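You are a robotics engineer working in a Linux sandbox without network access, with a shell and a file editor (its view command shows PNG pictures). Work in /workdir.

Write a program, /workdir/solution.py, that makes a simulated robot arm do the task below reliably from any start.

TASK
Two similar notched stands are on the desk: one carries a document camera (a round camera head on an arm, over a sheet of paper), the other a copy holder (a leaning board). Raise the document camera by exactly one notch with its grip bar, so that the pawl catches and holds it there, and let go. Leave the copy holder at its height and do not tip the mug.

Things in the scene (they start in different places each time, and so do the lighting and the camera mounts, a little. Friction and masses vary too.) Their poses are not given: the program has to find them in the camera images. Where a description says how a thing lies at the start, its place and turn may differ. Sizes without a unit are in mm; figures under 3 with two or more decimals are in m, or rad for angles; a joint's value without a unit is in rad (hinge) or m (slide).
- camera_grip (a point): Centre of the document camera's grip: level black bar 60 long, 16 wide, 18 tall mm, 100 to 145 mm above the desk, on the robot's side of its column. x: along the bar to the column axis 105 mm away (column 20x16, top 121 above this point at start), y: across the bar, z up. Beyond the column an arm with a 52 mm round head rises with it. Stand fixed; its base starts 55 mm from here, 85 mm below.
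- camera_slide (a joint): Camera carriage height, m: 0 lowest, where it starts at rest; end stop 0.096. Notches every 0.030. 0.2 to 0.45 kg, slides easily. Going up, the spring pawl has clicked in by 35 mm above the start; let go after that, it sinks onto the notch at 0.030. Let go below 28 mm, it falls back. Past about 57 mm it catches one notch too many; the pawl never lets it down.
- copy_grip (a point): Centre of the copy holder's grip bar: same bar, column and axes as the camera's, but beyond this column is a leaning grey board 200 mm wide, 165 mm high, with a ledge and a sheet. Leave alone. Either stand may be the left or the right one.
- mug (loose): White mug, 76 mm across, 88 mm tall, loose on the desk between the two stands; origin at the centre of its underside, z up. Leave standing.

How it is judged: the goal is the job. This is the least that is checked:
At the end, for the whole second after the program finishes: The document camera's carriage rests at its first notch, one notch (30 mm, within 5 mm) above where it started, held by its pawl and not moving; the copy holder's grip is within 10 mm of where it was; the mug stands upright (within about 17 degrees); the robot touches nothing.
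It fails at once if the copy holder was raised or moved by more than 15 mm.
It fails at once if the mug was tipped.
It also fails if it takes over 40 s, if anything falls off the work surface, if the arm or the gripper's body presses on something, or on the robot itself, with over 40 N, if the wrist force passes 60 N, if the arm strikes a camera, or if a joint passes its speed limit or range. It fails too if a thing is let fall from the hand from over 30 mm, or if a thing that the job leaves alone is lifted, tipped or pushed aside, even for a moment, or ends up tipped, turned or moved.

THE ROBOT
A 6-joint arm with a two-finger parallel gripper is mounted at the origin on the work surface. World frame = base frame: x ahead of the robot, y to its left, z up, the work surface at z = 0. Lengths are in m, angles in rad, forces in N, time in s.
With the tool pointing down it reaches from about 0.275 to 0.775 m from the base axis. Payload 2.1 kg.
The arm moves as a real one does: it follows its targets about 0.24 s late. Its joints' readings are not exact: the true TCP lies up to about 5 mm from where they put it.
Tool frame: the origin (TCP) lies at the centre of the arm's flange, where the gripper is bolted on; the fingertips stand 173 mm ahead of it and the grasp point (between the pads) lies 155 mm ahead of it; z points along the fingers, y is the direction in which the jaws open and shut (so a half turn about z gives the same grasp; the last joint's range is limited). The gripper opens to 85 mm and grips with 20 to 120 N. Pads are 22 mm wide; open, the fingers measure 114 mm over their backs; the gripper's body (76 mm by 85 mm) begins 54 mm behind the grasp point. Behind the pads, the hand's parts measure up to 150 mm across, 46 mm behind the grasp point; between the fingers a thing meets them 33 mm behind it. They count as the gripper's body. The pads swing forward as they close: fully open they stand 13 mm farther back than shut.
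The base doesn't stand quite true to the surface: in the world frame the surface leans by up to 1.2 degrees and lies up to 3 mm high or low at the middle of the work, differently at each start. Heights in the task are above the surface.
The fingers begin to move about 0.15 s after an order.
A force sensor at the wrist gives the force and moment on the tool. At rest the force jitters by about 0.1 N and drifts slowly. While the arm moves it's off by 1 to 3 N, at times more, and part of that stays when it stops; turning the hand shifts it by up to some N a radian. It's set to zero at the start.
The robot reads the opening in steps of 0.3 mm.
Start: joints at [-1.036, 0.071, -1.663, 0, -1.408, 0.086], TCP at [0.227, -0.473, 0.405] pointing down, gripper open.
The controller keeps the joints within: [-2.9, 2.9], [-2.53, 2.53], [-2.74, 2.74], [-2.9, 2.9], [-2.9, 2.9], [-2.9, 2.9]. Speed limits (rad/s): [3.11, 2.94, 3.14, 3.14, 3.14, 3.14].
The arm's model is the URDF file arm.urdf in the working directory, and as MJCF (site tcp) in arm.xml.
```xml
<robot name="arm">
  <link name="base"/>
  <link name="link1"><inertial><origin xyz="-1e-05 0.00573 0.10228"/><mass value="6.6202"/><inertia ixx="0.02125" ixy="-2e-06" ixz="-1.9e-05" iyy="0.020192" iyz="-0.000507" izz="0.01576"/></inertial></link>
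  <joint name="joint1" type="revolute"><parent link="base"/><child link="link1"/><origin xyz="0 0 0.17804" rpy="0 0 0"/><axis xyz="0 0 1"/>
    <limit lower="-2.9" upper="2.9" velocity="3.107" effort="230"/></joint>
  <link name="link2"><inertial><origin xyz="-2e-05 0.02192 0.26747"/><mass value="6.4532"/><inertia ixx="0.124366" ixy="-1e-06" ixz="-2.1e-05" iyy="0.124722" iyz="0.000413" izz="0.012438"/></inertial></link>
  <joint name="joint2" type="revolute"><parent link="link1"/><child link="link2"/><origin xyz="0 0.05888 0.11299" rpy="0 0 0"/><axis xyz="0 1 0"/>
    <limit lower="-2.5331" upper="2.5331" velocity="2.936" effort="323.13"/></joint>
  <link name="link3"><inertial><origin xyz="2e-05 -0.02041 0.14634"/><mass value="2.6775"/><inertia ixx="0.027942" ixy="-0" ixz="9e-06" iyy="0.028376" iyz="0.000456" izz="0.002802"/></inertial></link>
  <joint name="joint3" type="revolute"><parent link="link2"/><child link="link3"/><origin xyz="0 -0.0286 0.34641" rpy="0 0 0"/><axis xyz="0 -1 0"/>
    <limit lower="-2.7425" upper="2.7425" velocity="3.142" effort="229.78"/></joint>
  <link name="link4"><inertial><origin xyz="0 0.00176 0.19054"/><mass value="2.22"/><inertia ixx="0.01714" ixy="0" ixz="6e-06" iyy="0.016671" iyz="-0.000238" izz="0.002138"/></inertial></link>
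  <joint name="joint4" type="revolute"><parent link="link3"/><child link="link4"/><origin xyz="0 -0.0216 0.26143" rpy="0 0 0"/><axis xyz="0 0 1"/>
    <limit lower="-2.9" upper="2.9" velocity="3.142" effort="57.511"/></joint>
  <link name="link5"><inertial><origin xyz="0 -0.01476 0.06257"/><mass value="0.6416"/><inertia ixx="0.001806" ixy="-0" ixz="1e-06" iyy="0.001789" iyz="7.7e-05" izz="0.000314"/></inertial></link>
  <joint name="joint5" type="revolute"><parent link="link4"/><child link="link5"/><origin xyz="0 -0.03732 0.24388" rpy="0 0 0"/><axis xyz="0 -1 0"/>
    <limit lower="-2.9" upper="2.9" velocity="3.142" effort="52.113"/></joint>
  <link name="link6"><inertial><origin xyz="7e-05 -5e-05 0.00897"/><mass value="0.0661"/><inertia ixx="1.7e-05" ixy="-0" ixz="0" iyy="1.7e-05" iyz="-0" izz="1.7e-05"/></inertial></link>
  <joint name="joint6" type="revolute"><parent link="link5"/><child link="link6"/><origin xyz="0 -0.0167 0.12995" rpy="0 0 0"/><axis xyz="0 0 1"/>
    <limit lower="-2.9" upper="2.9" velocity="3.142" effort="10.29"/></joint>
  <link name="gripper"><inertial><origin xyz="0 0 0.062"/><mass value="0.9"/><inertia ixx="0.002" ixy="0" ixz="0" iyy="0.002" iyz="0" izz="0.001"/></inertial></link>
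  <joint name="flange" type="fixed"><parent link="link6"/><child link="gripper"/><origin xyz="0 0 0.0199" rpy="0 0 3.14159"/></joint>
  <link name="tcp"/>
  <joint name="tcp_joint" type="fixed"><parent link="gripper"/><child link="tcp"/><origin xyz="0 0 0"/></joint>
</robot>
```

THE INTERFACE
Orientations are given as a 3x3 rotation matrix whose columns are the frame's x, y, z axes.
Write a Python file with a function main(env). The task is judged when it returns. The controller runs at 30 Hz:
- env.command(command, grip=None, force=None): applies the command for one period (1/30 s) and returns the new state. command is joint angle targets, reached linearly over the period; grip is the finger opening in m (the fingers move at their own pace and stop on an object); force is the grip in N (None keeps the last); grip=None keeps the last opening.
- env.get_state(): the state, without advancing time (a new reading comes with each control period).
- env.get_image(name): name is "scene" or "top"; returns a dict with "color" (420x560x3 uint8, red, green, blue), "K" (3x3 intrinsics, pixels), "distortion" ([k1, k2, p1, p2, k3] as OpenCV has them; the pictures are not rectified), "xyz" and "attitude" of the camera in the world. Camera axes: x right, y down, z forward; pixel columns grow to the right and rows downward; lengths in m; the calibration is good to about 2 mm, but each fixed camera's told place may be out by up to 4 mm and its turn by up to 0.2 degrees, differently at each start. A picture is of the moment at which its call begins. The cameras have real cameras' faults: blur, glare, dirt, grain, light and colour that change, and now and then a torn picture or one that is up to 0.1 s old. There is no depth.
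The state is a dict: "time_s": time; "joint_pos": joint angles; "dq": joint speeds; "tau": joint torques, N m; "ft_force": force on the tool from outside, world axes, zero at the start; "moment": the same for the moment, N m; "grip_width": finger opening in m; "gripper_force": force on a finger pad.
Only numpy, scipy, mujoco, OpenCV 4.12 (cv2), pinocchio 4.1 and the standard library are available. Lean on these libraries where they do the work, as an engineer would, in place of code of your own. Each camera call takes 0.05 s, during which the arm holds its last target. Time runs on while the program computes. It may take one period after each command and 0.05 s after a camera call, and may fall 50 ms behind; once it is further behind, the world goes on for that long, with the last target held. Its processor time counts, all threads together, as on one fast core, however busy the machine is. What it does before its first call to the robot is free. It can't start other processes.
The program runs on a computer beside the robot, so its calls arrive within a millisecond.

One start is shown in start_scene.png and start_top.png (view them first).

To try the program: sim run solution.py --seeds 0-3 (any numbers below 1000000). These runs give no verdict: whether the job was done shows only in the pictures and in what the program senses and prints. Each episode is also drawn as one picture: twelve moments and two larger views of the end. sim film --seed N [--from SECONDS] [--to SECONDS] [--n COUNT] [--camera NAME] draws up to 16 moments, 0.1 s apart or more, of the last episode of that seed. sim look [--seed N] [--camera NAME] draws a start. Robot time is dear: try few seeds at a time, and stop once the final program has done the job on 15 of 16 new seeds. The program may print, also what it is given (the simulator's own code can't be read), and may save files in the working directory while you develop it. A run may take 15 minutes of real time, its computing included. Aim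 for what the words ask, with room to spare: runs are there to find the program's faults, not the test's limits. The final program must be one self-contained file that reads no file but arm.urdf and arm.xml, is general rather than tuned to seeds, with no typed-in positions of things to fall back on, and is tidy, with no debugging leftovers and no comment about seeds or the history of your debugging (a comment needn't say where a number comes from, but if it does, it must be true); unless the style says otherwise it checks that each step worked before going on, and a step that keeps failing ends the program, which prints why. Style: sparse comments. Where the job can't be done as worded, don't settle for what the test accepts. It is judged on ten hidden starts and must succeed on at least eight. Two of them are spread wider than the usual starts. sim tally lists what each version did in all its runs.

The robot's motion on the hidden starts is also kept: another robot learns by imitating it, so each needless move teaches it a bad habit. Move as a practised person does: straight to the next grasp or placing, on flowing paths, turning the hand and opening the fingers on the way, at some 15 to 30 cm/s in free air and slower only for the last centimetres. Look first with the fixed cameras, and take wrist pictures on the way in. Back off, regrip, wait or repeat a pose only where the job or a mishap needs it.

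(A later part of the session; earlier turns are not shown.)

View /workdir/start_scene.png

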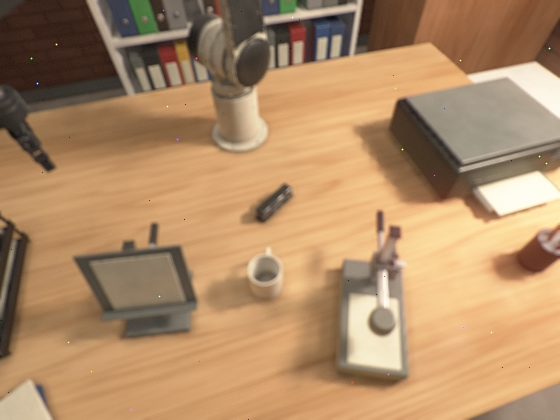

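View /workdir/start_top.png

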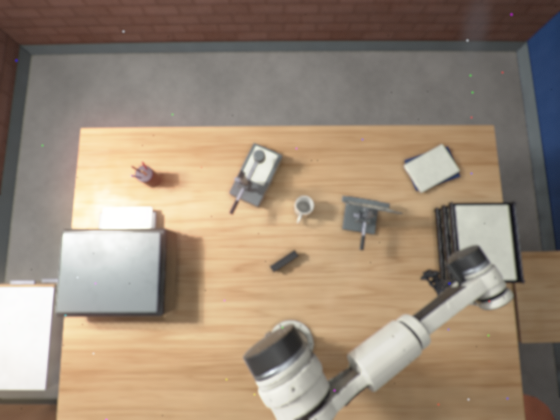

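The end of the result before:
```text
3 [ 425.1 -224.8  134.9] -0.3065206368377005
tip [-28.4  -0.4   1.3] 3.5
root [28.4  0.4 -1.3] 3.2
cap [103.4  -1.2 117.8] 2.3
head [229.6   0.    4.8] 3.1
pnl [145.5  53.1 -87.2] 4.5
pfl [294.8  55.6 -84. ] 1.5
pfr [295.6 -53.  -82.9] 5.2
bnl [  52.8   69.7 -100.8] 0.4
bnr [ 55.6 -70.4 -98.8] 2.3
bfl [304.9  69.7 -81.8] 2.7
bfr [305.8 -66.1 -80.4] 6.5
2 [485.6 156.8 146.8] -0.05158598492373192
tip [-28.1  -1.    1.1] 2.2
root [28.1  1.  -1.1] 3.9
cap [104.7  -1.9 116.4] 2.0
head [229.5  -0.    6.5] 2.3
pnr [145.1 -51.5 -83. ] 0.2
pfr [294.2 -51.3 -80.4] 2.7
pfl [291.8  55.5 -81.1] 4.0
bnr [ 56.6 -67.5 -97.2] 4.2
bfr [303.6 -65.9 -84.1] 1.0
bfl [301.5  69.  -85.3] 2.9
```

```bash
cd /workdir; cat > vis.py <<'E'
import cv2
import numpy as np
from scipy.optimize import minimize

cv2.setNumThreads(1)

GRIP_HEIGHTS = (0.092, 0.153)
LIGHT, WARM = 0, 1


class Failure(Exception):
    pass


def rot_z(yaw):
    c, s = np.cos(yaw), np.sin(yaw)
    return np.array([[c, -s, 0], [s, c, 0], [0, 0, 1]])


class View:
    """Undistorted median of several pictures, as log brightness and log red/blue."""

    def __init__(self, shots):
        shot = shots[0]
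        self.K, self.origin, self.R = (np.array(shot[k]) for k in ("K", "xyz", "attitude"))
        rgb = np.median([s["color"] for s in shots], axis=0).astype(np.uint8)
        rgb = cv2.undistort(cv2.medianBlur(rgb, 3), self.K, np.array(shot["distortion"]))
        rgb = cv2.GaussianBlur(rgb.astype(np.float32), (0, 0), 0.6) + 10
        self.maps = np.log(rgb.mean(axis=2)), 1.5 * np.log(rgb[..., 0] / rgb[..., 2])

    def project(self, points):
        p = (points - self.origin) @ (self.K @ self.R).T if False else (points - self.origin) @ self.R @ self.K.T
        return p[..., :2] / p[..., 2:]

    def on_plane(self, pixels, z):
        rays = np.c_[pixels, np.ones(len(pixels))] @ np.linalg.inv(self.K).T @ self.R.T
        return self.origin + rays * ((z - self.origin[2]) / rays[:, 2])[:, None]

    def sample(self, channel, points):
        uv = self.project(points).astype(np.float32)
        return cv2.remap(self.maps[channel], uv, None, cv2.INTER_LINEAR, borderMode=cv2.BORDER_REPLICATE)


def edge(a, b, count):
    """Points along a level edge and their normals, to the right of a -> b."""
    a, b = np.array(a, float), np.array(b, float)
    normal = np.cross(b - a, [0, 0, 1])
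    return np.c_[np.linspace(a, b, count), np.tile(normal / np.linalg.norm(normal), (count, 1))]


def ring(centre, radius, angles):
    normals = np.c_[np.cos(angles), np.sin(angles), 0 * angles]
    return np.c_[centre + radius * normals, normals]


# Outlines in the grip's frame, mm: channel, sign of (outside - inside), weight, edges.
OUTLINES = {
    "bar": (LIGHT, 1, 2.0, np.r_[edge((-24, -9, 0), (22, -9, 0), 6), edge((22, 9, 0), (-24, 9, 0), 6)]),
    "tip": (LIGHT, 1, 0.7, edge((-31, 3, 0), (-31, -3, 0), 2)),
    "cap": (LIGHT, 1, 0.5, ring((105, 0, 118), 13, np.arange(8) * np.pi / 4)),
    "paper": (LIGHT, -1, 2.0, np.r_[edge((155, -53, -84), (285, -53, -84), 7), edge((285, 53, -84), (155, 53, -84), 7)]),
    "paper_ends": (LIGHT, -1, 1.5, np.r_[edge((295, -45, -84), (295, 45, -84), 6), edge((145, 45, -84), (145, -45, -84), 6)]),
    "base": (WARM, 1, 1.0, np.r_[edge((65, -70, -88), (295, -70, -88), 6), edge((295, 70, -88), (65, 70, -88), 6),
                                 edge((55, 60, -88), (55, -60, -88), 4)]),
    "head": (LIGHT, 1, 0.7, ring((230, 0, 0), 27, np.linspace(-2.4, 2.4, 10))),
}


def contrast(view, poses, part, gap):
    """Agreement, -1 to 1, of one outline with the picture, for each pose (x, y, z, yaw)."""
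    channel, sign, _, edges = OUTLINES[part]
    local = np.r_[edges[:, :3] + gap * edges[:, 3:], edges[:, :3] - gap * edges[:, 3:]] / 1000
    c, s = np.cos(poses[:, 3:]), np.sin(poses[:, 3:])
    x, y, z = local.T
    points = poses[:, None, :3] + np.stack([c * x - s * y, s * x + c * y, z + 0 * c], axis=-1)
    outside, inside = np.split(view.sample(channel, points), 2, axis=1)
    return np.tanh(sign * (outside - inside) / 0.4).mean(axis=1)


def match(view, poses, gap, parts=tuple(OUTLINES)):
    total = sum(OUTLINES[p][2] * contrast(view, poses, p, gap) for p in parts)
    return total / sum(OUTLINES[p][2] for p in parts)


def refine(view, pose):
    """Grid search, coarse to fine, over place and turn at a fixed height."""
    grid = np.stack(np.meshgrid(*[np.arange(-2, 3)] * 3), -1).reshape(-1, 3)
    for step, gap in ((0.003, 7), (0.002, 5), (0.001, 4), (0.0005, 4)):
        along, across, turn = (grid * [step, step, step / 0.2]).T
        shift = np.c_[along, across - 0.1 * turn, 0 * turn] @ rot_z(pose[3]).T
        poses = pose + np.c_[shift, turn]
        scores = match(view, poses, gap)
        pose = poses[scores.argmax()]
    return pose, scores.max()


def triangulate(views, poses):
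    rays = [p[:3] - v.origin for v, p in zip(views, poses)]
    across = [np.eye(3) - np.outer(r, r) / (r @ r) for r in rays]
    point = np.linalg.solve(sum(across), sum(a @ v.origin for a, v in zip(across, views)))
    miss = sum(np.linalg.norm(a @ (point - v.origin)) for a, v in zip(across, views))
    return np.r_[point, np.mean([p[3] for p in poses])], miss


def slide_to_height(view, poses, z):
    out = poses.copy()
    out[..., :3] = view.origin + (poses[..., :3] - view.origin) * (z - view.origin[2]) / (poses[..., 2:3] - view.origin[2])
    return out


def find_camera_grip(top, scene):
    """Pose (x, y, z, yaw) of the document camera's grip bar, with its match and ray miss."""
    ridge = cv2.morphologyEx(top.maps[LIGHT], cv2.MORPH_BLACKHAT, np.ones((9, 9), np.uint8))
    rows, cols = np.nonzero(ridge > 0.15)
    points = top.on_plane(np.c_[cols, rows], np.mean(GRIP_HEIGHTS))
    reach = np.hypot(points[:, 0], points[:, 1])
    points = points[(reach > 0.25) & (reach < 0.8) & (points[:, 0] > 0.15) & ((rows + cols) % 2 == 0)]
    poses = []
    for yaw in np.arange(-1.3, 1.31, 0.05):
        turned = np.c_[points, np.full(len(points), yaw)]
        poses.append(turned[contrast(top, turned, "bar", 8) > 0.3])
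    poses = np.concatenate(poses)[:30000]
    poses = poses[np.argsort(-match(top, poses, 8))[:200]]
    poses = np.concatenate([slide_to_height(top, poses, z) for z in np.linspace(*GRIP_HEIGHTS, 11)])
    pose = poses[(match(top, poses, 8) + match(scene, poses, 8)).argmax()]
    fits = [pose, pose]
    for _ in range(3):
        fits, scores = zip(*[refine(v, slide_to_height(v, f, pose[2])) for v, f in zip((top, scene), fits)])
        pose, miss = triangulate((top, scene), fits)
    return pose, scores, miss, fits
E
cat > ev.py <<'E'
import pickle,time,sys,glob,cv2,numpy as np
from vis import *
np.set_printoptions(precision=3,suppress=True,linewidth=200)
tiles=[]
for f in sys.argv[1:]:
    d=pickle.load(open(f,'rb')); t=time.process_time()
    V=View(d['top']),View(d['scene'])
    pose,sc,miss,fits=find_camera_grip(*V)
    print(f,pose,np.array(sc),round(miss*1e3,1),'dyaw',round(fits[0][3]-fits[1][3],3),'t',round(time.process_time()-t,2))
    for n,v,p,h in zip(('top','scene'),V,fits,(52,110)):
        s=d[n][0]; im=cv2.undistort(np.median([a['color'] for a in d[n]],0).astype(np.uint8),s['K'],np.array(s['distortion']))[...,::-1]
        c=v.project(p[:3]+rot_z(p[3])@[.13,0,-.02]); k=200/h
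        M=np.array([[k,0,200-k*c[0]],[0,k,200-k*c[1]]]); im=cv2.warpAffine(np.ascontiguousarray(im),M,(400,400),flags=cv2.INTER_CUBIC)
        for o in OUTLINES.values():
            for u in v.project(p[:3]+o[3][:,:3]/1000@rot_z(p[3]).T):
                cv2.circle(im,tuple(np.round((M@np.r_[u,1])*8).astype(int).tolist()),10,(0,255,0),-1,cv2.LINE_AA,3)
        tiles.append(im)
while len(tiles)%4: tiles.append(0*tiles[0])
cv2.imwrite('pics/fit.png',np.vstack([np.hstack(tiles[i:i+4]) for i in range(0,len(tiles),4)]))
E
python ev.py data/s?.pkl
```

View /workdir/pics/fit.png

```text
data/s0.pkl [ 0.434  0.289  0.106 -0.27 ] [0.408 0.517] 2.5 dyaw -0.005 t 0.28
data/s1.pkl [ 0.405 -0.277  0.093  0.014] [0.455 0.65 ] 3.9 dyaw 0.008 t 0.25
data/s2.pkl [ 0.485  0.157  0.144 -0.041] [0.514 0.658] 1.0 dyaw 0.003 t 0.31
data/s3.pkl [ 0.426 -0.225  0.135 -0.301] [0.508 0.667] 3.2 dyaw -0.003 t 0.28
data/s4.pkl [ 0.429  0.32   0.144 -0.129] [0.502 0.449] 0.4 dyaw -0.007 t 0.26
data/s5.pkl [ 0.454 -0.246  0.112 -0.161] [0.442 0.68 ] 2.6 dyaw -0.003 t 0.23
data/s6.pkl [ 0.526  0.234  0.116 -0.097] [0.516 0.586] 2.5 dyaw -0.01 t 0.34
data/s7.pkl [ 0.342 -0.258  0.133 -0.394] [0.559 0.613] 1.2 dyaw -0.003 t 0.3
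```

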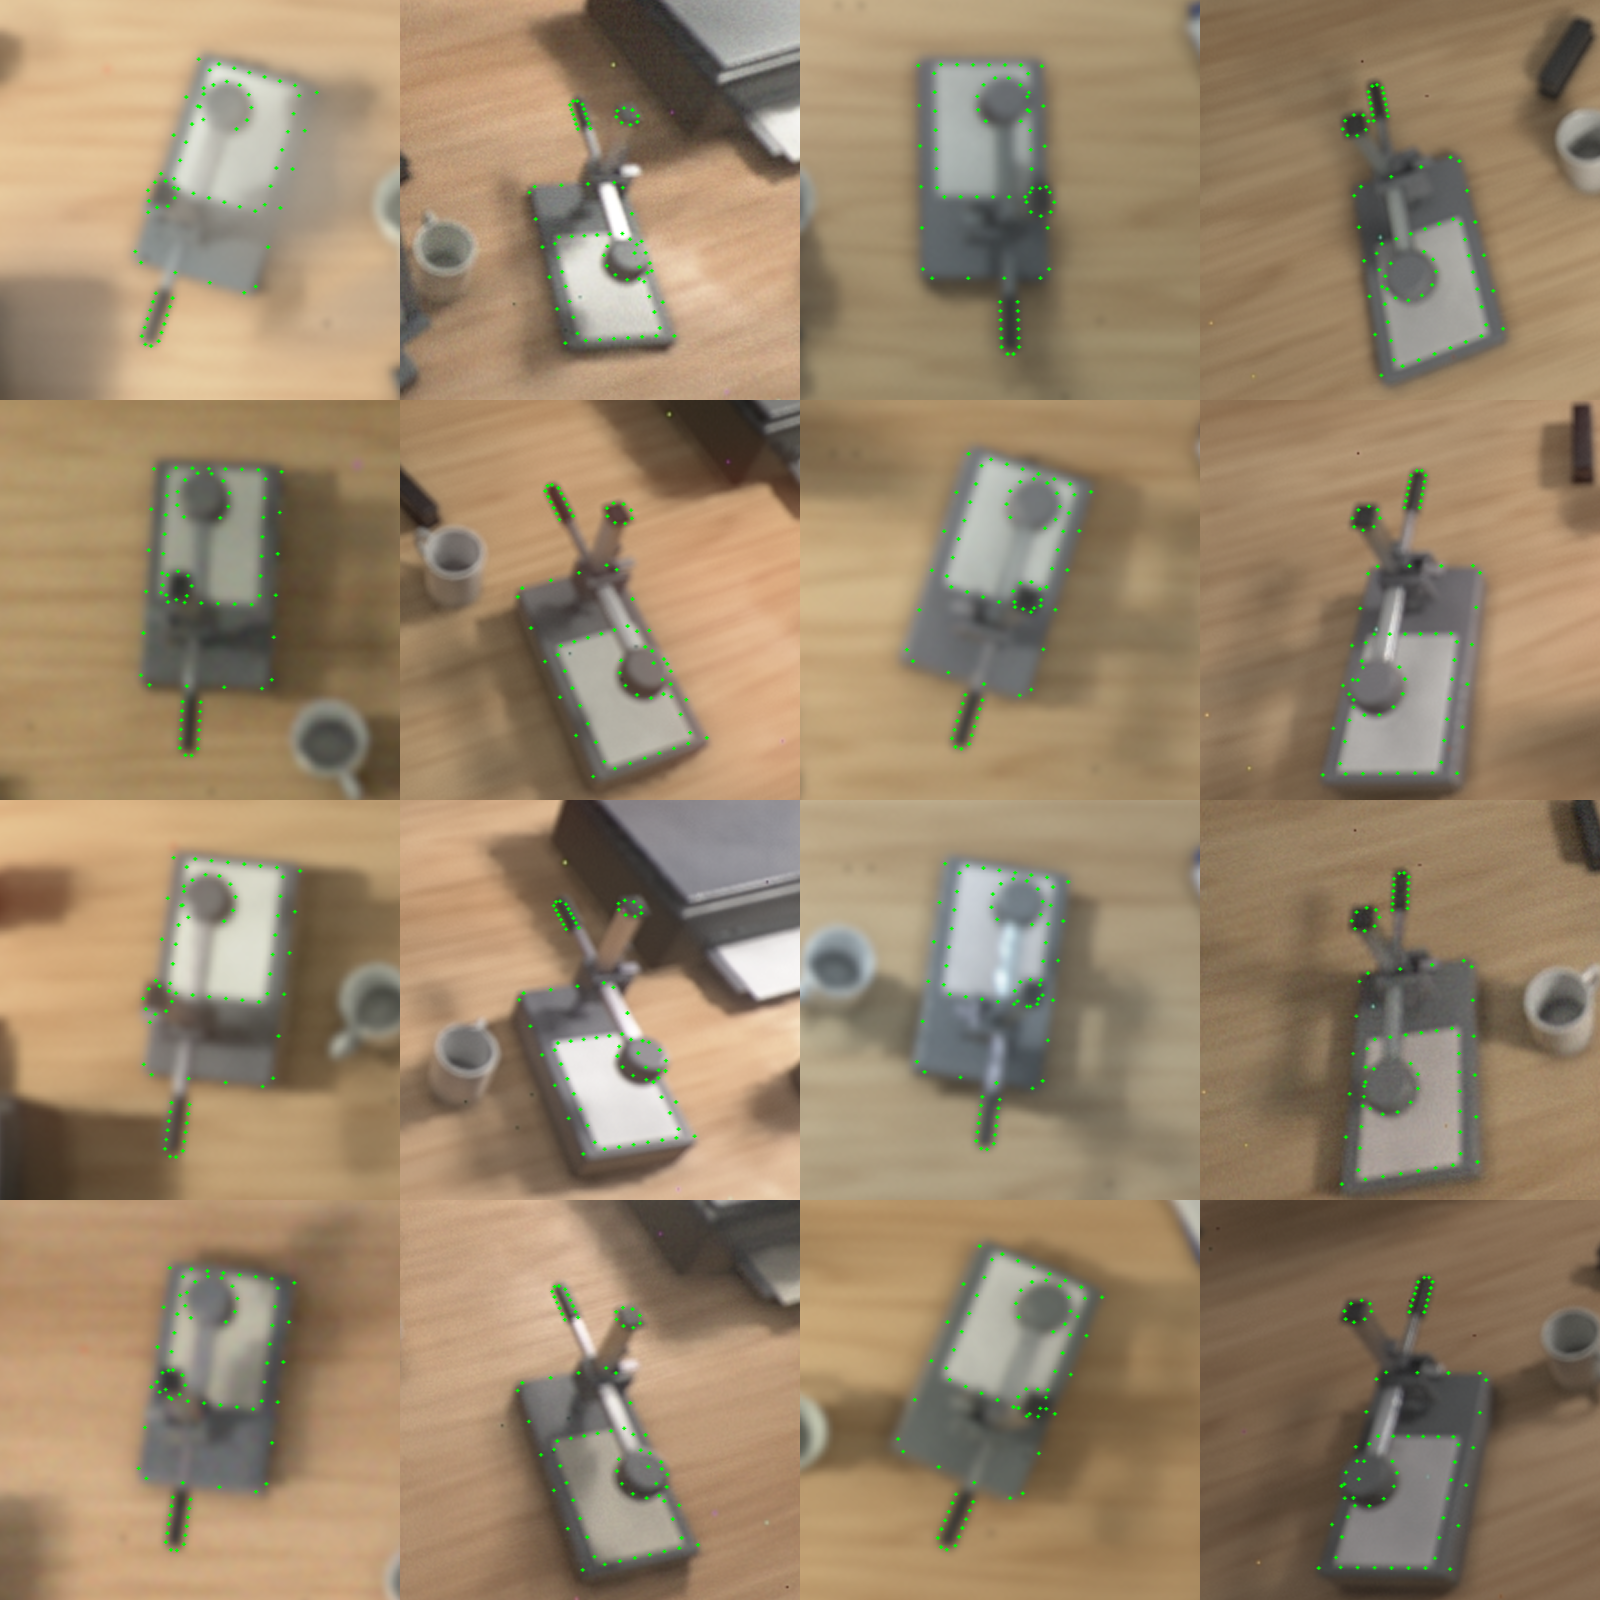

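```bash
cd /workdir; cat > t2.py <<'E'
import pickle,cv2,numpy as np
from vis import *
np.set_printoptions(precision=3,suppress=True,linewidth=200)
src=open('tri.py').read().split('S={')[0]; exec(src); np.set_printoptions(precision=3)
d=pickle.load(open('data/s4.pkl','rb'))
T=lambda u,v:(190+u/3,120+(v-1020)/3); S=lambda u,v:(40+u/1.5,150+(v-810)/1.5)
for n,a,b in (('board top',(542,1219),(138,997)),('ledge',(362,1194),(331,1068)),('tip',(438,1349),(238,935))):
    print(n,tri([ray(d['top'][0],T(*a)),ray(d['scene'][0],S(*b))]))
import mujoco
m=mujoco.MjModel.from_xml_path('arm.xml'); D=mujoco.MjData(m); D.qpos[:]=d['state']['joint_pos']; mujoco.mj_kinematics(m,D); print(D.site_xpos,D.site_xmat.reshape(3,3))
E
python t2.py
```

```text
board top (array([ 0.593, -0.299,  0.253]), np.float64(0.004084829517776574))
ledge (array([ 0.671, -0.107,  0.104]), np.float64(8.160277272022081e-05))
tip (array([ 0.454, -0.192,  0.142]), np.float64(0.0008910494309164316))
[[ 0.227 -0.473  0.404]] [[ 0.433 -0.901 -0.   ]
 [-0.901 -0.433  0.   ]
 [-0.    -0.    -1.   ]]
```

```bash
cd /workdir; sed -i 's/p = (points - self.origin) @ (self.K @ self.R).T if False else /p = /; s/GRIP_HEIGHTS = (0.092, 0.153)/GRIP_HEIGHTS = (0.085, 0.16)/' vis.py
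cat > mot.py <<'E'

import mujoco, pickle
from scipy.interpolate import BSpline
from scipy.spatial.transform import Rotation
DT=1/30
GRASP=0.155
LOG=[]
class Arm:
    def __init__(self, env):
        self.env = env
        self.model = mujoco.MjModel.from_xml_path("arm.xml")
        self.data = mujoco.MjData(self.model)
        self.state = env.get_state()
        self.q = np.array(self.state["joint_pos"])
        self.target, R = self.forward(self.q)
        self.yaw = np.arctan2(R[1, 0], R[0, 0])
        self.tag=''

    def forward(self, q):
        self.data.qpos[:] = q
        mujoco.mj_kinematics(self.model, self.data)
        R = self.data.site_xmat[0].reshape(3, 3).copy()
        return self.data.site_xpos[0] + GRASP * R[:, 2], R

    @property
    def position(self):
        return self.forward(self.state["joint_pos"])[0]

    def step(self, target=None, yaw=None, grip=None):
        self.target = self.target if target is None else np.array(target)
        self.yaw = self.yaw if yaw is None else yaw
        wanted = rot_z(self.yaw) @ np.diag([1, -1, -1])
        jac = np.zeros((6, 6))
        for _ in range(3):
            point, R = self.forward(self.q)
            mujoco.mj_comPos(self.model, self.data)
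            mujoco.mj_jac(self.model, self.data, jac[:3], jac[3:], point, self.model.site_bodyid[0])
            error = np.r_[self.target - point, Rotation.from_matrix(wanted @ R.T).as_rotvec()]
            self.q = self.q + np.linalg.solve(jac.T @ jac + 1e-5 * np.eye(6), jac.T @ error)
        self.state = s = self.env.command(self.q, grip=grip, force=20)
        LOG.append((self.tag,s['time_s'],self.target.copy(),self.position,s['ft_force'],s['grip_width'],s['gripper_force'],s['moment']))

    def glide(self, goal, seconds):
        start = self.target
        for u in np.linspace(0, 1, round(seconds / DT) + 1)[1:]:
            self.step(start + ease(u) * (goal - start))

def ease(u):
    u = np.clip(u, 0, 1)
    return u**3 * (10 - 15 * u + 6 * u * u)

def approach(arm, grip, yaw):
    start, start_yaw = arm.target, arm.yaw
    cruise = 0.31 if grip[1] * start[1] < 0 else start[2]
    corners = [start, np.r_[(0.75 * start + 0.25 * grip)[:2], cruise], np.r_[grip[:2], cruise], grip + [0, 0, 0.05], grip]
    path = BSpline([0, 0, 0, 1, 2, 3, 3, 3], corners, 2)(np.linspace(0, 3, 600))
    along = np.r_[0, np.cumsum(np.linalg.norm(np.diff(path, axis=0), axis=1))]
    left = along[-1] - along
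    speed = np.minimum.reduce([np.sqrt(1.2 * along), np.sqrt(0.5*left), 0.04 + 1.8 * left, np.full_like(along, 0.29)])
    times = np.r_[0, np.cumsum(2 * np.diff(along) / (speed[1:] + speed[:-1]))]
    for t in np.arange(DT, times[-1] + DT, DT):
        turn = ease(np.interp(t, times, along) / (along[-1] - 0.06))
        arm.step([np.interp(t, times, c) for c in path.T], start_yaw + turn * (yaw - start_yaw), 0.085-turn*0.037)

def main(env):
    shots = [(env.get_image("top"), env.get_image("scene")) for _ in range(3)]
    top, scene = map(View, zip(*shots))
    pose,sc,miss,_=find_camera_grip(top,scene)
    print(pose,sc,miss)
    arm=Arm(env)
    arm.tag='app'; approach(arm,pose[:3],pose[3])
    arm.tag='wait'
    for _ in range(15): arm.step()
    arm.tag='close'
    for w in np.arange(.048,0.004,-.001): arm.step(grip=w)
    for _ in range(12): arm.step(grip=0)
    y=rot_z(pose[3])[:,1]
    arm.tag='side'
    s=np.sign(arm.state['ft_force']@y)
    arm.glide(arm.target+s*y*.002,.3)
    for _ in range(15): arm.step()
    arm.tag='lift'; arm.glide(arm.target+[0,0,.044],1.0)
    for _ in range(12): arm.step()
    arm.tag='low'; arm.glide(arm.target-[0,0,.016],1.5)
    for _ in range(12): arm.step()
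    arm.tag='open'
    for _ in range(20): arm.step(grip=.048)
    arm.tag='up'; arm.glide(arm.target+[0,0,.07],.8)
    for _ in range(10): arm.step()
    key=int(pose[0]*1e4)
    pickle.dump((pose,LOG,shots,[(env.get_image("top"), env.get_image("scene")) for _ in range(3)]),open(f'data/log{key}.pkl','wb')); print(key)
E
cat vis.py mot.py > exp.py; sim run exp.py --seeds 0-1
cat > pl.py <<'E'
import pickle,sys,numpy as np
from vis import rot_z
np.set_printoptions(precision=1,suppress=True,linewidth=200,floatmode='fixed')
pose,L=pickle.load(open(sys.argv[1],'rb'))[:2]; R=rot_z(pose[3]); k=int(sys.argv[2])
for i,(tag,t,tg,p,f,w,gf,m) in enumerate(L):
    if i%(k if tag!='app' else 8)==0: print(tag,f'{t:.2f}',(tg-pose[:3])@R*1e3,(p-pose[:3])@R*1e3,'F',f@R,f'w {w*1e3:.1f} {gf:.1f}')
E
for f in data/log*; do echo $f; python pl.py $f 3; done
```

```text
seed 0: ran (14.75 s, 0.32 s of it while the program computed)
  peaks (forces smoothed over 0.04 s; joint_speed as a share of its limit): {'wrist_N': 20.56, 'joint_speed': 0.27}
  printed:
    [ 0.43394247  0.2891922   0.10611902 -0.27      ] (np.float32(0.40887654), np.float32(0.51564676)) 0.0025979064372883267
    4339
seed 1: ran (12.83 s, 0.33 s of it while the program computed)
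  peaks (forces smoothed over 0.04 s; joint_speed as a share of its limit): {'wrist_N': 19.75, 'joint_speed': 0.34}
  printed:
    [ 0.40459697 -0.27712167  0.09313366  0.01375   ] (np.float32(0.45573747), np.float32(0.6465662)) 0.003793266359925983
    4045
seed 0 drawn, picture: /workdir/pics/film_10_0.png
seed 1 drawn, picture: /workdir/pics/film_10_1.png
2 run
data/log4045.pkl
app 0.67 [-179.6 -193.3  156.6] [-179.9 -193.7  156.6] F [-0.1  0.1  0.0] w 85.4 0.0
app 0.93 [-161.6 -173.9  156.6] [-177.2 -191.1  157.0] F [-0.8 -0.1 -0.2] w 84.9 0.0
app 1.20 [-115.8 -124.6  156.6] [-153.7 -165.9  156.7] F [-0.3 -0.3 -0.6] w 83.8 0.0
app 1.47 [-63.1 -67.9 156.5] [-107.1 -116.8  157.3] F [ 0.8  1.6 -1.5] w 74.3 0.0
app 1.73 [-13.0 -14.0 139.8] [-54.9 -61.1 155.7] F [ 0.3  1.6 -0.8] w 58.8 0.0
app 2.00 [ 0.0  0.0 83.8] [-10.4 -13.5 131.0] F [ 1.4  2.7 -0.3] w 49.3 0.0
app 2.27 [ 0.0  0.0 43.4] [-0.0 -0.7 80.2] F [1.9 2.0 0.6] w 48.0 0.0
app 2.53 [ 0.0  0.0 18.4] [ 0.7  0.3 42.1] F [0.4 2.8 0.2] w 48.0 0.0
app 2.80 [0.0 0.0 3.0] [ 0.4  0.2 17.3] F [0.5 1.8 0.7] w 48.0 0.0
wait 3.07 [0.0 0.0 0.0] [0.0 0.1 3.4] F [ 0.5  1.9 -0.2] w 48.0 0.0
wait 3.17 [0.0 0.0 0.0] [0.0 0.0 1.5] F [0.7 2.0 0.0] w 48.0 0.0
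wait 3.27 [0.0 0.0 0.0] [ 0.1 -0.0  0.9] F [ 0.9  2.0 -0.1] w 48.0 0.0
wait 3.37 [0.0 0.0 0.0] [ 0.2 -0.1  0.5] F [0.6 1.9 0.1] w 48.0 0.0
wait 3.47 [0.0 0.0 0.0] [ 0.1 -0.0  0.3] F [0.8 2.0 0.2] w 48.0 0.0
close 3.57 [0.0 0.0 0.0] [ 0.1 -0.1  0.2] F [ 0.7  2.0 -0.1] w 48.0 0.0
close 3.67 [0.0 0.0 0.0] [ 0.1 -0.0  0.1] F [ 0.7  2.1 -0.0] w 47.2 0.0
close 3.77 [0.0 0.0 0.0] [ 0.0 -0.0  0.1] F [ 0.8  2.1 -0.1] w 44.4 0.0
close 3.87 [0.0 0.0 0.0] [0.0 0.0 0.0] F [ 0.8  2.1 -0.1] w 41.3 0.0
close 3.97 [0.0 0.0 0.0] [ 0.0 -0.0  0.0] F [ 0.9  2.1 -0.0] w 38.4 0.0
close 4.07 [0.0 0.0 0.0] [0.0 0.0 0.0] F [0.9 2.1 0.1] w 35.3 0.0
close 4.17 [0.0 0.0 0.0] [0.0 0.0 0.0] F [ 0.7  2.1 -0.1] w 32.2 0.0
close 4.27 [0.0 0.0 0.0] [ 0.0 -0.0  0.0] F [0.8 2.1 0.0] w 29.4 0.0
close 4.37 [0.0 0.0 0.0] [ 0.0  0.0 -0.0] F [0.8 2.0 0.0] w 26.3 0.0
close 4.47 [0.0 0.0 0.0] [0.0 0.0 0.0] F [ 0.8  2.1 -0.1] w 23.2 0.0
close 4.57 [0.0 0.0 0.0] [0.0 0.0 0.0] F [ 0.8  2.1 -0.1] w 20.4 0.0
close 4.67 [0.0 0.0 0.0] [ 0.0 -0.5  0.1] F [ 0.5 -6.5 -1.4] w 17.5 3.6
close 4.77 [0.0 0.0 0.0] [ 0.0 -1.3  0.2] F [ 2.9 -3.1 -0.9] w 15.7 21.1
close 4.87 [0.0 0.0 0.0] [-0.0 -1.3  0.2] F [ 2.9 -3.4 -0.8] w 15.7 21.1
close 4.97 [0.0 0.0 0.0] [ 0.0 -1.2  0.1] F [ 2.7 -3.4 -0.9] w 15.7 21.1
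close 5.07 [0.0 0.0 0.0] [ 0.0 -1.3  0.2] F [ 2.7 -3.5 -0.8] w 15.7 21.1
close 5.17 [0.0 0.0 0.0] [-0.0 -1.3  0.1] F [ 2.7 -3.3 -0.9] w 15.7 21.1
close 5.27 [0.0 0.0 0.0] [ 0.0 -1.3  0.2] F [ 2.7 -3.3 -0.7] w 15.7 21.1
side 5.37 [-0.0 -0.0  0.0] [ 0.0 -1.3  0.2] F [ 2.8 -3.3 -0.7] w 15.7 21.1
side 5.47 [ 0.0 -0.8  0.0] [-0.0 -1.3  0.1] F [ 2.7 -3.3 -0.8] w 15.7 21.1
side 5.57 [ 0.0 -1.8  0.0] [-0.0 -1.3  0.1] F [ 4.1 -2.5  0.8] w 15.7 21.1
side 5.67 [-0.0 -2.0  0.0] [ 0.0 -1.3 -0.0] F [2.3 1.7 3.8] w 15.7 21.3
side 5.77 [-0.0 -2.0  0.0] [-0.0 -1.3 -0.1] F [2.0 4.9 4.7] w 15.7 21.4
side 5.87 [-0.0 -2.0  0.0] [-0.0 -1.3 -0.1] F [2.0 6.7 5.7] w 15.7 21.6
side 5.97 [-0.0 -2.0  0.0] [-0.0 -1.3 -0.2] F [1.5 7.3 6.0] w 15.7 21.7
side 6.07 [-0.0 -2.0  0.0] [-0.0 -1.3 -0.1] F [1.6 7.5 5.9] w 15.7 21.7
lift 6.17 [-0.0 -2.0  0.0] [-0.1 -1.3 -0.2] F [1.5 7.5 6.0] w 15.7 21.7
lift 6.27 [-0.0 -2.0  0.8] [-0.0 -1.3 -0.1] F [1.5 7.6 5.9] w 15.7 21.7
lift 6.37 [-0.0 -2.0  3.8] [-0.1 -1.3 -0.1] F [2.4 6.8 4.0] w 15.7 21.6
lift 6.47 [-0.0 -2.0  9.2] [-0.0 -1.3  0.2] F [ 5.6  4.7 -3.4] w 15.7 21.0
lift 6.57 [-0.0 -2.0 16.6] [-0.0 -1.3  2.3] F [ 7.2  4.4 -4.2] w 15.7 20.8
lift 6.67 [-0.0 -2.0 24.7] [ 0.0 -1.3  7.0] F [ 7.2  4.1 -4.0] w 15.7 20.8
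lift 6.77 [-0.0 -2.0 32.5] [ 0.1 -1.3 13.5] F [ 7.5  4.4 -5.2] w 15.7 20.7
lift 6.87 [-0.0 -2.0 38.6] [ 0.2 -1.2 20.8] F [ 8.8  5.7 -6.1] w 15.7 20.6
lift 6.97 [-0.0 -2.0 42.4] [ 0.3 -1.2 28.0] F [ 7.4  6.7 -3.9] w 15.7 20.7
lift 7.07 [-0.0 -2.0 43.9] [ 0.4 -1.2 34.3] F [ 8.0  6.5 -3.9] w 15.7 20.8
lift 7.17 [-0.0 -2.0 44.0] [ 0.5 -1.2 38.5] F [ 7.6  7.6 -3.9] w 15.7 20.8
lift 7.27 [-0.0 -2.0 44.0] [ 0.5 -1.2 40.8] F [ 8.3  6.7 -3.8] w 15.7 20.8
lift 7.37 [-0.0 -2.0 44.0] [ 0.5 -1.2 41.8] F [ 8.7  6.6 -4.5] w 15.7 20.7
lift 7.47 [-0.0 -2.0 44.0] [ 0.5 -1.2 42.2] F [ 9.3  6.5 -4.4] w 15.7 20.7
low 7.57 [-0.0 -2.0 44.0] [ 0.5 -1.2 42.3] F [ 9.2  6.6 -4.7] w 15.7 20.7
low 7.67 [-0.0 -2.0 43.9] [ 0.5 -1.2 42.4] F [ 9.4  6.5 -4.7] w 15.7 20.7
low 7.77 [-0.0 -2.0 43.5] [ 0.5 -1.2 42.4] F [ 9.4  6.7 -4.7] w 15.7 20.7
low 7.87 [-0.0 -2.0 42.8] [ 0.5 -1.2 42.4] F [ 9.4  6.7 -4.6] w 15.7 20.7
low 7.97 [-0.0 -2.0 41.6] [ 0.5 -1.2 42.4] F [ 9.5  6.6 -4.7] w 15.7 20.7
low 8.07 [-0.0 -2.0 40.1] [ 0.5 -1.2 42.4] F [ 6.7  8.4 -3.5] w 15.7 20.8
low 8.17 [-0.0 -2.0 38.3] [ 0.5 -1.2 41.7] F [ 6.0  8.5 -2.7] w 15.7 20.9
low 8.27 [-0.0 -2.0 36.3] [ 0.5 -1.2 40.3] F [ 5.4  8.0 -2.7] w 15.7 20.9
low 8.37 [-0.0 -2.0 34.3] [ 0.5 -1.2 38.7] F [ 5.0  7.4 -2.2] w 15.7 20.9
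low 8.47 [-0.0 -2.0 32.5] [ 0.5 -1.2 36.8] F [ 4.9  6.8 -2.8] w 15.7 20.9
low 8.57 [-0.0 -2.0 30.8] [ 0.5 -1.2 34.9] F [ 4.3  6.2 -2.7] w 15.7 20.9
low 8.67 [-0.0 -2.0 29.6] [ 0.4 -1.2 33.0] F [ 3.8  5.7 -2.7] w 15.7 20.9
low 8.77 [-0.0 -2.0 28.7] [ 0.4 -1.2 31.4] F [ 4.4  6.0 -2.6] w 15.7 20.9
low 8.87 [-0.0 -2.0 28.2] [ 0.4 -1.2 30.1] F [3.5 6.6 1.8] w 15.7 21.2
low 8.97 [-0.0 -2.0 28.0] [ 0.4 -1.2 29.8] F [0.9 9.2 9.1] w 15.7 21.9
low 9.07 [-0.0 -2.0 28.0] [ 0.4 -1.2 29.7] F [-0.5 10.9 13.4] w 15.7 22.4
low 9.17 [-0.0 -2.0 28.0] [ 0.4 -1.2 29.6] F [-1.4 11.3 15.5] w 15.7 22.6
low 9.27 [-0.0 -2.0 28.0] [ 0.4 -1.2 29.5] F [-1.6 11.8 16.4] w 15.7 22.7
low 9.37 [-0.0 -2.0 28.0] [ 0.4 -1.3 29.5] F [-1.8 11.8 16.8] w 15.7 22.7
open 9.47 [-0.0 -2.0 28.0] [ 0.4 -1.2 29.5] F [-1.9 11.9 17.0] w 15.7 22.7
open 9.57 [-0.0 -2.0 28.0] [ 0.4 -1.2 29.5] F [-1.9 11.8 17.0] w 15.7 22.7
open 9.67 [-0.0 -2.0 28.0] [ 0.3 -2.1 28.7] F [0.9 1.7 0.3] w 26.6 0.0
open 9.77 [-0.0 -2.0 28.0] [-0.2 -2.0 28.0] F [0.8 2.0 0.4] w 41.5 0.0
open 9.87 [-0.0 -2.0 28.0] [-0.2 -2.1 27.9] F [0.7 1.9 0.2] w 48.0 0.0
open 9.97 [-0.0 -2.0 28.0] [-0.1 -2.1 27.9] F [0.6 1.9 0.1] w 48.0 0.0
open 10.07 [-0.0 -2.0 28.0] [-0.2 -2.1 27.9] F [0.7 2.0 0.1] w 48.0 0.0
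up 10.17 [-0.0 -2.0 28.4] [-0.1 -2.1 27.9] F [0.7 2.0 0.3] w 48.0 0.0
up 10.27 [-0.0 -2.0 32.5] [-0.1 -2.1 27.8] F [0.8 1.9 0.1] w 48.0 0.0
up 10.37 [-0.0 -2.0 42.7] [-0.5 -1.8 28.0] F [ 0.8  1.7 -0.1] w 48.0 0.0
up 10.47 [-0.0 -2.0 57.6] [-1.1 -1.5 31.9] F [ 0.9  1.7 -0.5] w 48.0 0.0
up 10.57 [-0.0 -2.0 73.7] [-0.6 -1.8 41.6] F [ 0.8  2.0 -1.3] w 48.0 0.0
up 10.67 [-0.0 -2.0 87.3] [-0.0 -2.1 55.0] F [ 0.2  1.8 -0.2] w 48.0 0.0
up 10.77 [-0.0 -2.0 95.5] [ 0.3 -2.4 69.6] F [-0.0  2.5 -0.3] w 48.0 0.0
up 10.87 [-0.0 -2.0 98.0] [ 0.5 -2.5 82.2] F [-0.3  2.1  0.6] w 48.0 0.0
up 10.97 [-0.0 -2.0 98.0] [ 0.5 -2.5 90.7] F [0.8 2.1 1.3] w 48.0 0.0
up 11.07 [-0.0 -2.0 98.0] [ 0.2 -2.3 94.7] F [0.3 2.1 0.5] w 48.0 0.0
up 11.17 [-0.0 -2.0 98.0] [-0.1 -2.1 96.2] F [ 0.8  1.8 -0.1] w 48.0 0.0
data/log4339.pkl
app 0.65 [   4.2 -789.1  143.6] [   4.2 -789.9  143.4] F [-0.0  0.0  0.1] w 85.4 0.0
app 0.92 [   4.1 -763.9  150.9] [   4.2 -786.3  144.3] F [-0.1 -0.8 -0.9] w 84.9 0.0
app 1.18 [   3.7 -698.7  167.0] [   4.3 -753.1  153.8] F [ 0.4 -0.9 -0.1] w 84.9 0.0
app 1.45 [   3.3 -622.6  181.1] [   4.9 -687.3  170.1] F [ 0.2 -1.4 -0.1] w 84.1 0.0
app 1.72 [   2.9 -546.0  191.3] [   4.9 -612.0  183.7] F [-0.1  1.6 -0.2] w 81.8 0.0
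app 1.98 [   2.5 -469.0  198.2] [   4.6 -535.4  193.3] F [-0.4 -0.6  0.2] w 77.9 0.0
app 2.25 [   2.1 -391.7  202.2] [   4.3 -458.5  199.6] F [ 0.0 -0.1  1.1] w 72.8 0.0
app 2.52 [   1.7 -314.4  203.8] [   3.5 -381.7  202.8] F [-1.9 -1.1 -0.6] w 67.1 0.0
app 2.78 [   1.3 -237.1  203.0] [   2.5 -305.0  204.5] F [ 0.2  0.1 -1.9] w 61.1 0.0
app 3.05 [   0.9 -159.9  198.5] [   1.9 -228.1  203.4] F [-1.7 -2.0  1.5] w 55.7 0.0
app 3.32 [  0.4 -83.5 187.0] [   1.2 -151.2  198.2] F [ 0.0 -2.7 -0.1] w 51.6 0.0
app 3.58 [  0.1 -13.5 156.3] [  0.7 -75.3 184.8] F [-2.0 -1.1  0.2] w 49.3 0.0
app 3.85 [ 0.0  0.0 93.8] [ -0.2 -14.4 145.9] F [-0.9 -0.1  0.3] w 48.2 0.0
app 4.12 [ 0.0  0.0 49.6] [-0.4 -0.9 90.2] F [-1.3 -1.7 -0.0] w 48.0 0.0
app 4.38 [ 0.0  0.0 22.2] [-0.3  0.4 48.6] F [-3.4 -0.6 -0.3] w 48.0 0.0
app 4.65 [0.0 0.0 5.3] [-0.3  0.4 21.1] F [-1.6 -1.0 -0.5] w 48.0 0.0
wait 4.95 [0.0 0.0 0.0] [-0.1  0.0  3.9] F [-1.9 -0.8 -0.2] w 48.0 0.0
wait 5.05 [0.0 0.0 0.0] [-0.1  0.0  1.8] F [-2.1 -1.2 -0.2] w 48.0 0.0
wait 5.15 [0.0 0.0 0.0] [0.0 0.1 0.9] F [-2.4 -1.3 -0.3] w 48.0 0.0
wait 5.25 [0.0 0.0 0.0] [0.0 0.1 0.6] F [-2.1 -1.5  0.1] w 48.0 0.0
wait 5.35 [0.0 0.0 0.0] [0.1 0.1 0.4] F [-2.0 -1.0  0.2] w 48.0 0.0
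close 5.45 [0.0 0.0 0.0] [0.0 0.1 0.2] F [-2.1 -1.1  0.1] w 48.0 0.0
close 5.55 [0.0 0.0 0.0] [0.0 0.0 0.1] F [-2.0 -1.2  0.2] w 48.0 0.0
close 5.65 [0.0 0.0 0.0] [0.0 0.1 0.1] F [-2.2 -1.1  0.1] w 45.4 0.0
close 5.75 [0.0 0.0 0.0] [-0.0  0.0  0.1] F [-2.0 -1.2 -0.0] w 42.3 0.0
close 5.85 [0.0 0.0 0.0] [-0.0 -0.0  0.0] F [-2.0 -1.2 -0.0] w 39.5 0.0
close 5.95 [0.0 0.0 0.0] [ 0.0 -0.0  0.0] F [-2.0 -1.1  0.0] w 36.4 0.0
close 6.05 [0.0 0.0 0.0] [-0.0  0.0  0.0] F [-2.1 -1.2  0.1] w 33.3 0.0
close 6.15 [0.0 0.0 0.0] [-0.0  0.0  0.0] F [-2.0 -1.1 -0.0] w 30.4 0.0
close 6.25 [0.0 0.0 0.0] [-0.0  0.0 -0.0] F [-2.1 -1.1  0.0] w 27.3 0.0
close 6.35 [0.0 0.0 0.0] [-0.0 -0.0 -0.0] F [-2.1 -1.1  0.1] w 24.3 0.0
close 6.45 [0.0 0.0 0.0] [0.0 0.3 0.0] F [-5.4  7.1  1.1] w 21.4 3.7
close 6.55 [0.0 0.0 0.0] [0.0 1.6 0.0] F [-6.5 15.7  2.3] w 18.6 8.1
close 6.65 [0.0 0.0 0.0] [0.0 2.8 0.3] F [-5.6 18.0  0.1] w 15.7 20.9
close 6.75 [0.0 0.0 0.0] [0.0 2.9 0.3] F [-4.9 16.2  0.5] w 15.7 21.0
close 6.85 [0.0 0.0 0.0] [0.0 2.9 0.3] F [-4.9 16.1  0.5] w 15.7 21.0
close 6.95 [0.0 0.0 0.0] [0.0 2.8 0.2] F [-5.1 16.2  0.5] w 15.7 21.0
close 7.05 [0.0 0.0 0.0] [0.0 2.8 0.2] F [-5.0 16.1  0.5] w 15.7 21.0
close 7.15 [0.0 0.0 0.0] [0.0 2.8 0.2] F [-5.1 16.1  0.3] w 15.7 21.0
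close 7.25 [0.0 0.0 0.0] [0.0 2.8 0.2] F [-5.1 16.1  0.4] w 15.7 21.0
side 7.35 [0.0 0.4 0.0] [0.0 2.9 0.3] F [-5.0 16.3  0.5] w 15.7 21.0
side 7.45 [0.0 1.6 0.0] [0.0 2.8 0.2] F [-5.1 15.9  0.0] w 15.7 20.9
side 7.55 [0.0 2.0 0.0] [0.0 2.9 0.3] F [-4.4 12.0  0.8] w 15.7 20.8
side 7.65 [0.0 2.0 0.0] [-0.0  2.9  0.2] F [-4.9  8.5  2.8] w 15.7 21.5
side 7.75 [0.0 2.0 0.0] [0.0 3.0 0.1] F [-5.2  6.8  3.9] w 15.7 21.9
side 7.85 [0.0 2.0 0.0] [-0.0  2.9  0.1] F [-5.2  6.0  4.1] w 15.7 22.1
side 7.95 [0.0 2.0 0.0] [-0.0  2.9  0.1] F [-5.3  5.8  4.2] w 15.7 22.1
side 8.05 [0.0 2.0 0.0] [-0.0  3.0  0.1] F [-5.3  5.7  4.2] w 15.7 22.1
lift 8.15 [0.0 2.0 0.4] [0.0 3.0 0.1] F [-5.3  5.6  4.3] w 15.7 22.1
lift 8.25 [0.0 2.0 2.5] [-0.0  2.9  0.1] F [-4.8  5.8  3.3] w 15.7 22.1
lift 8.35 [0.0 2.0 7.2] [0.0 2.9 0.3] F [-3.1  7.1 -0.6] w 15.7 21.6
lift 8.45 [ 0.0  2.0 14.0] [-0.0  2.9  1.4] F [-1.4  9.1 -4.1] w 15.7 21.4
lift 8.55 [ 0.0  2.0 22.0] [-0.0  2.8  5.3] F [-0.6  8.6 -4.6] w 15.7 21.5
lift 8.65 [ 0.0  2.0 30.0] [ 0.0  2.8 11.2] F [-0.6  6.6 -5.2] w 15.7 21.7
lift 8.75 [ 0.0  2.0 36.8] [ 0.0  2.7 18.3] F [ 0.3  7.5 -5.6] w 15.7 21.6
lift 8.85 [ 0.0  2.0 41.5] [ 0.0  2.6 25.6] F [-1.1  6.1 -6.4] w 15.7 21.8
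lift 8.95 [ 0.0  2.0 43.6] [ 0.0  2.5 32.3] F [-1.9  3.3 -4.2] w 15.7 22.1
lift 9.05 [ 0.0  2.0 44.0] [-0.0  2.5 37.2] F [-1.3  3.3 -3.8] w 15.7 22.2
lift 9.15 [ 0.0  2.0 44.0] [-0.0  2.4 40.1] F [-0.7  4.2 -3.7] w 15.7 22.2
lift 9.25 [ 0.0  2.0 44.0] [-0.0  2.4 41.5] F [-0.7  4.1 -3.7] w 15.7 22.3
lift 9.35 [ 0.0  2.0 44.0] [ 0.0  2.4 42.0] F [ 0.1  4.6 -4.8] w 15.7 22.2
lift 9.45 [ 0.0  2.0 44.0] [-0.0  2.4 42.2] F [ 0.1  4.7 -4.7] w 15.7 22.2
low 9.55 [ 0.0  2.0 44.0] [ 0.0  2.4 42.3] F [ 0.2  4.7 -4.8] w 15.7 22.2
low 9.65 [ 0.0  2.0 43.7] [ 0.0  2.4 42.3] F [ 0.2  4.5 -4.7] w 15.7 22.2
low 9.75 [ 0.0  2.0 43.1] [-0.0  2.4 42.3] F [ 0.1  4.5 -4.8] w 15.7 22.2
low 9.85 [ 0.0  2.0 42.1] [ 0.0  2.4 42.3] F [ 0.2  4.7 -4.7] w 15.7 22.2
low 9.95 [ 0.0  2.0 40.6] [ 0.0  2.4 42.3] F [-0.9  3.4 -3.9] w 15.7 22.3
low 10.05 [ 0.0  2.0 38.9] [ 0.0  2.4 42.1] F [-2.8  3.1 -3.1] w 15.7 22.4
low 10.15 [ 0.0  2.0 37.0] [ 0.0  2.4 41.0] F [-3.3  4.6 -3.0] w 15.7 22.4
low 10.25 [ 0.0  2.0 35.0] [ 0.0  2.4 39.4] F [-4.2  4.8 -2.7] w 15.7 22.4
low 10.35 [ 0.0  2.0 33.1] [-0.0  2.4 37.5] F [-4.1  4.9 -2.9] w 15.7 22.4
low 10.45 [ 0.0  2.0 31.4] [ 0.0  2.5 35.7] F [-4.3  5.7 -3.0] w 15.7 22.4
low 10.55 [ 0.0  2.0 29.9] [ 0.0  2.5 33.8] F [-4.0  5.7 -2.6] w 15.7 22.4
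low 10.65 [ 0.0  2.0 28.9] [ 0.0  2.5 32.1] F [-3.9  5.6 -2.5] w 15.7 22.4
low 10.75 [ 0.0  2.0 28.3] [ 0.0  2.5 30.7] F [-4.3  5.7 -2.4] w 15.7 22.4
low 10.85 [ 0.0  2.0 28.0] [ 0.0  2.6 30.0] F [-6.5  3.7  6.6] w 15.7 23.6
low 10.95 [ 0.0  2.0 28.0] [ 0.0  2.6 29.9] F [-8.1  2.3 10.8] w 15.7 24.0
low 11.05 [ 0.0  2.0 28.0] [ 0.1  2.6 29.8] F [-9.0  1.6 13.2] w 15.7 24.3
low 11.15 [ 0.0  2.0 28.0] [ 0.0  2.6 29.8] F [-9.2  0.9 14.1] w 15.7 24.5
low 11.25 [ 0.0  2.0 28.0] [ 0.0  2.6 29.7] F [-9.4  0.7 14.6] w 15.7 24.5
low 11.35 [ 0.0  2.0 28.0] [ 0.0  2.6 29.8] F [-9.5  0.6 14.8] w 15.7 24.5
open 11.45 [ 0.0  2.0 28.0] [ 0.0  2.6 29.7] F [-9.6  0.6 14.9] w 15.7 24.5
open 11.55 [ 0.0  2.0 28.0] [ 0.5  2.2 29.2] F [-1.9 -0.9  0.5] w 21.7 0.0
open 11.65 [ 0.0  2.0 28.0] [ 0.1  1.5 28.0] F [-2.1 -1.0  0.4] w 36.6 0.0
open 11.75 [ 0.0  2.0 28.0] [ 0.1  1.5 27.8] F [-1.9 -1.1  0.1] w 47.7 0.0
open 11.85 [ 0.0  2.0 28.0] [ 0.1  1.6 27.8] F [-2.0 -1.1  0.2] w 48.0 0.0
open 11.95 [ 0.0  2.0 28.0] [ 0.1  1.6 27.7] F [-1.8 -1.0 -0.1] w 48.0 0.0
up 12.05 [ 0.0  2.0 28.0] [ 0.0  1.7 27.7] F [-2.1 -1.0 -0.0] w 48.0 0.0
up 12.15 [ 0.0  2.0 30.5] [-0.0  1.7 27.8] F [-1.9 -1.0  0.0] w 48.0 0.0
up 12.25 [ 0.0  2.0 38.7] [-0.1  1.7 27.7] F [-1.8 -0.6 -0.1] w 48.0 0.0
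up 12.35 [ 0.0  2.0 52.3] [-0.6  1.1 29.9] F [-1.9 -0.6 -0.8] w 48.0 0.0
up 12.45 [ 0.0  2.0 68.4] [-0.4  1.4 37.8] F [-3.2 -1.1  0.2] w 48.0 0.0
up 12.55 [ 0.0  2.0 83.3] [-0.1  1.8 50.2] F [-2.5 -0.2  0.4] w 48.0 0.0
up 12.65 [ 0.0  2.0 93.5] [ 0.3  2.3 64.8] F [-2.1 -0.7  0.3] w 48.0 0.0
up 12.75 [ 0.0  2.0 97.6] [ 0.5  2.5 78.4] F [-2.9 -1.7  1.0] w 48.0 0.0
up 12.85 [ 0.0  2.0 98.0] [ 0.4  2.5 88.4] F [-2.5 -1.2  0.5] w 48.0 0.0
up 12.95 [ 0.0  2.0 98.0] [ 0.3  2.3 93.7] F [-1.9 -1.5  0.6] w 48.0 0.0
up 13.05 [ 0.0  2.0 98.0] [ 0.1  2.0 95.9] F [-1.9 -1.3  0.1] w 48.0 0.0
up 13.15 [ 0.0  2.0 98.0] [-0.1  1.9 96.7] F [-1.7 -1.1 -0.0] w 48.0 0.0
```

View /workdir/pics/film_10_0.png

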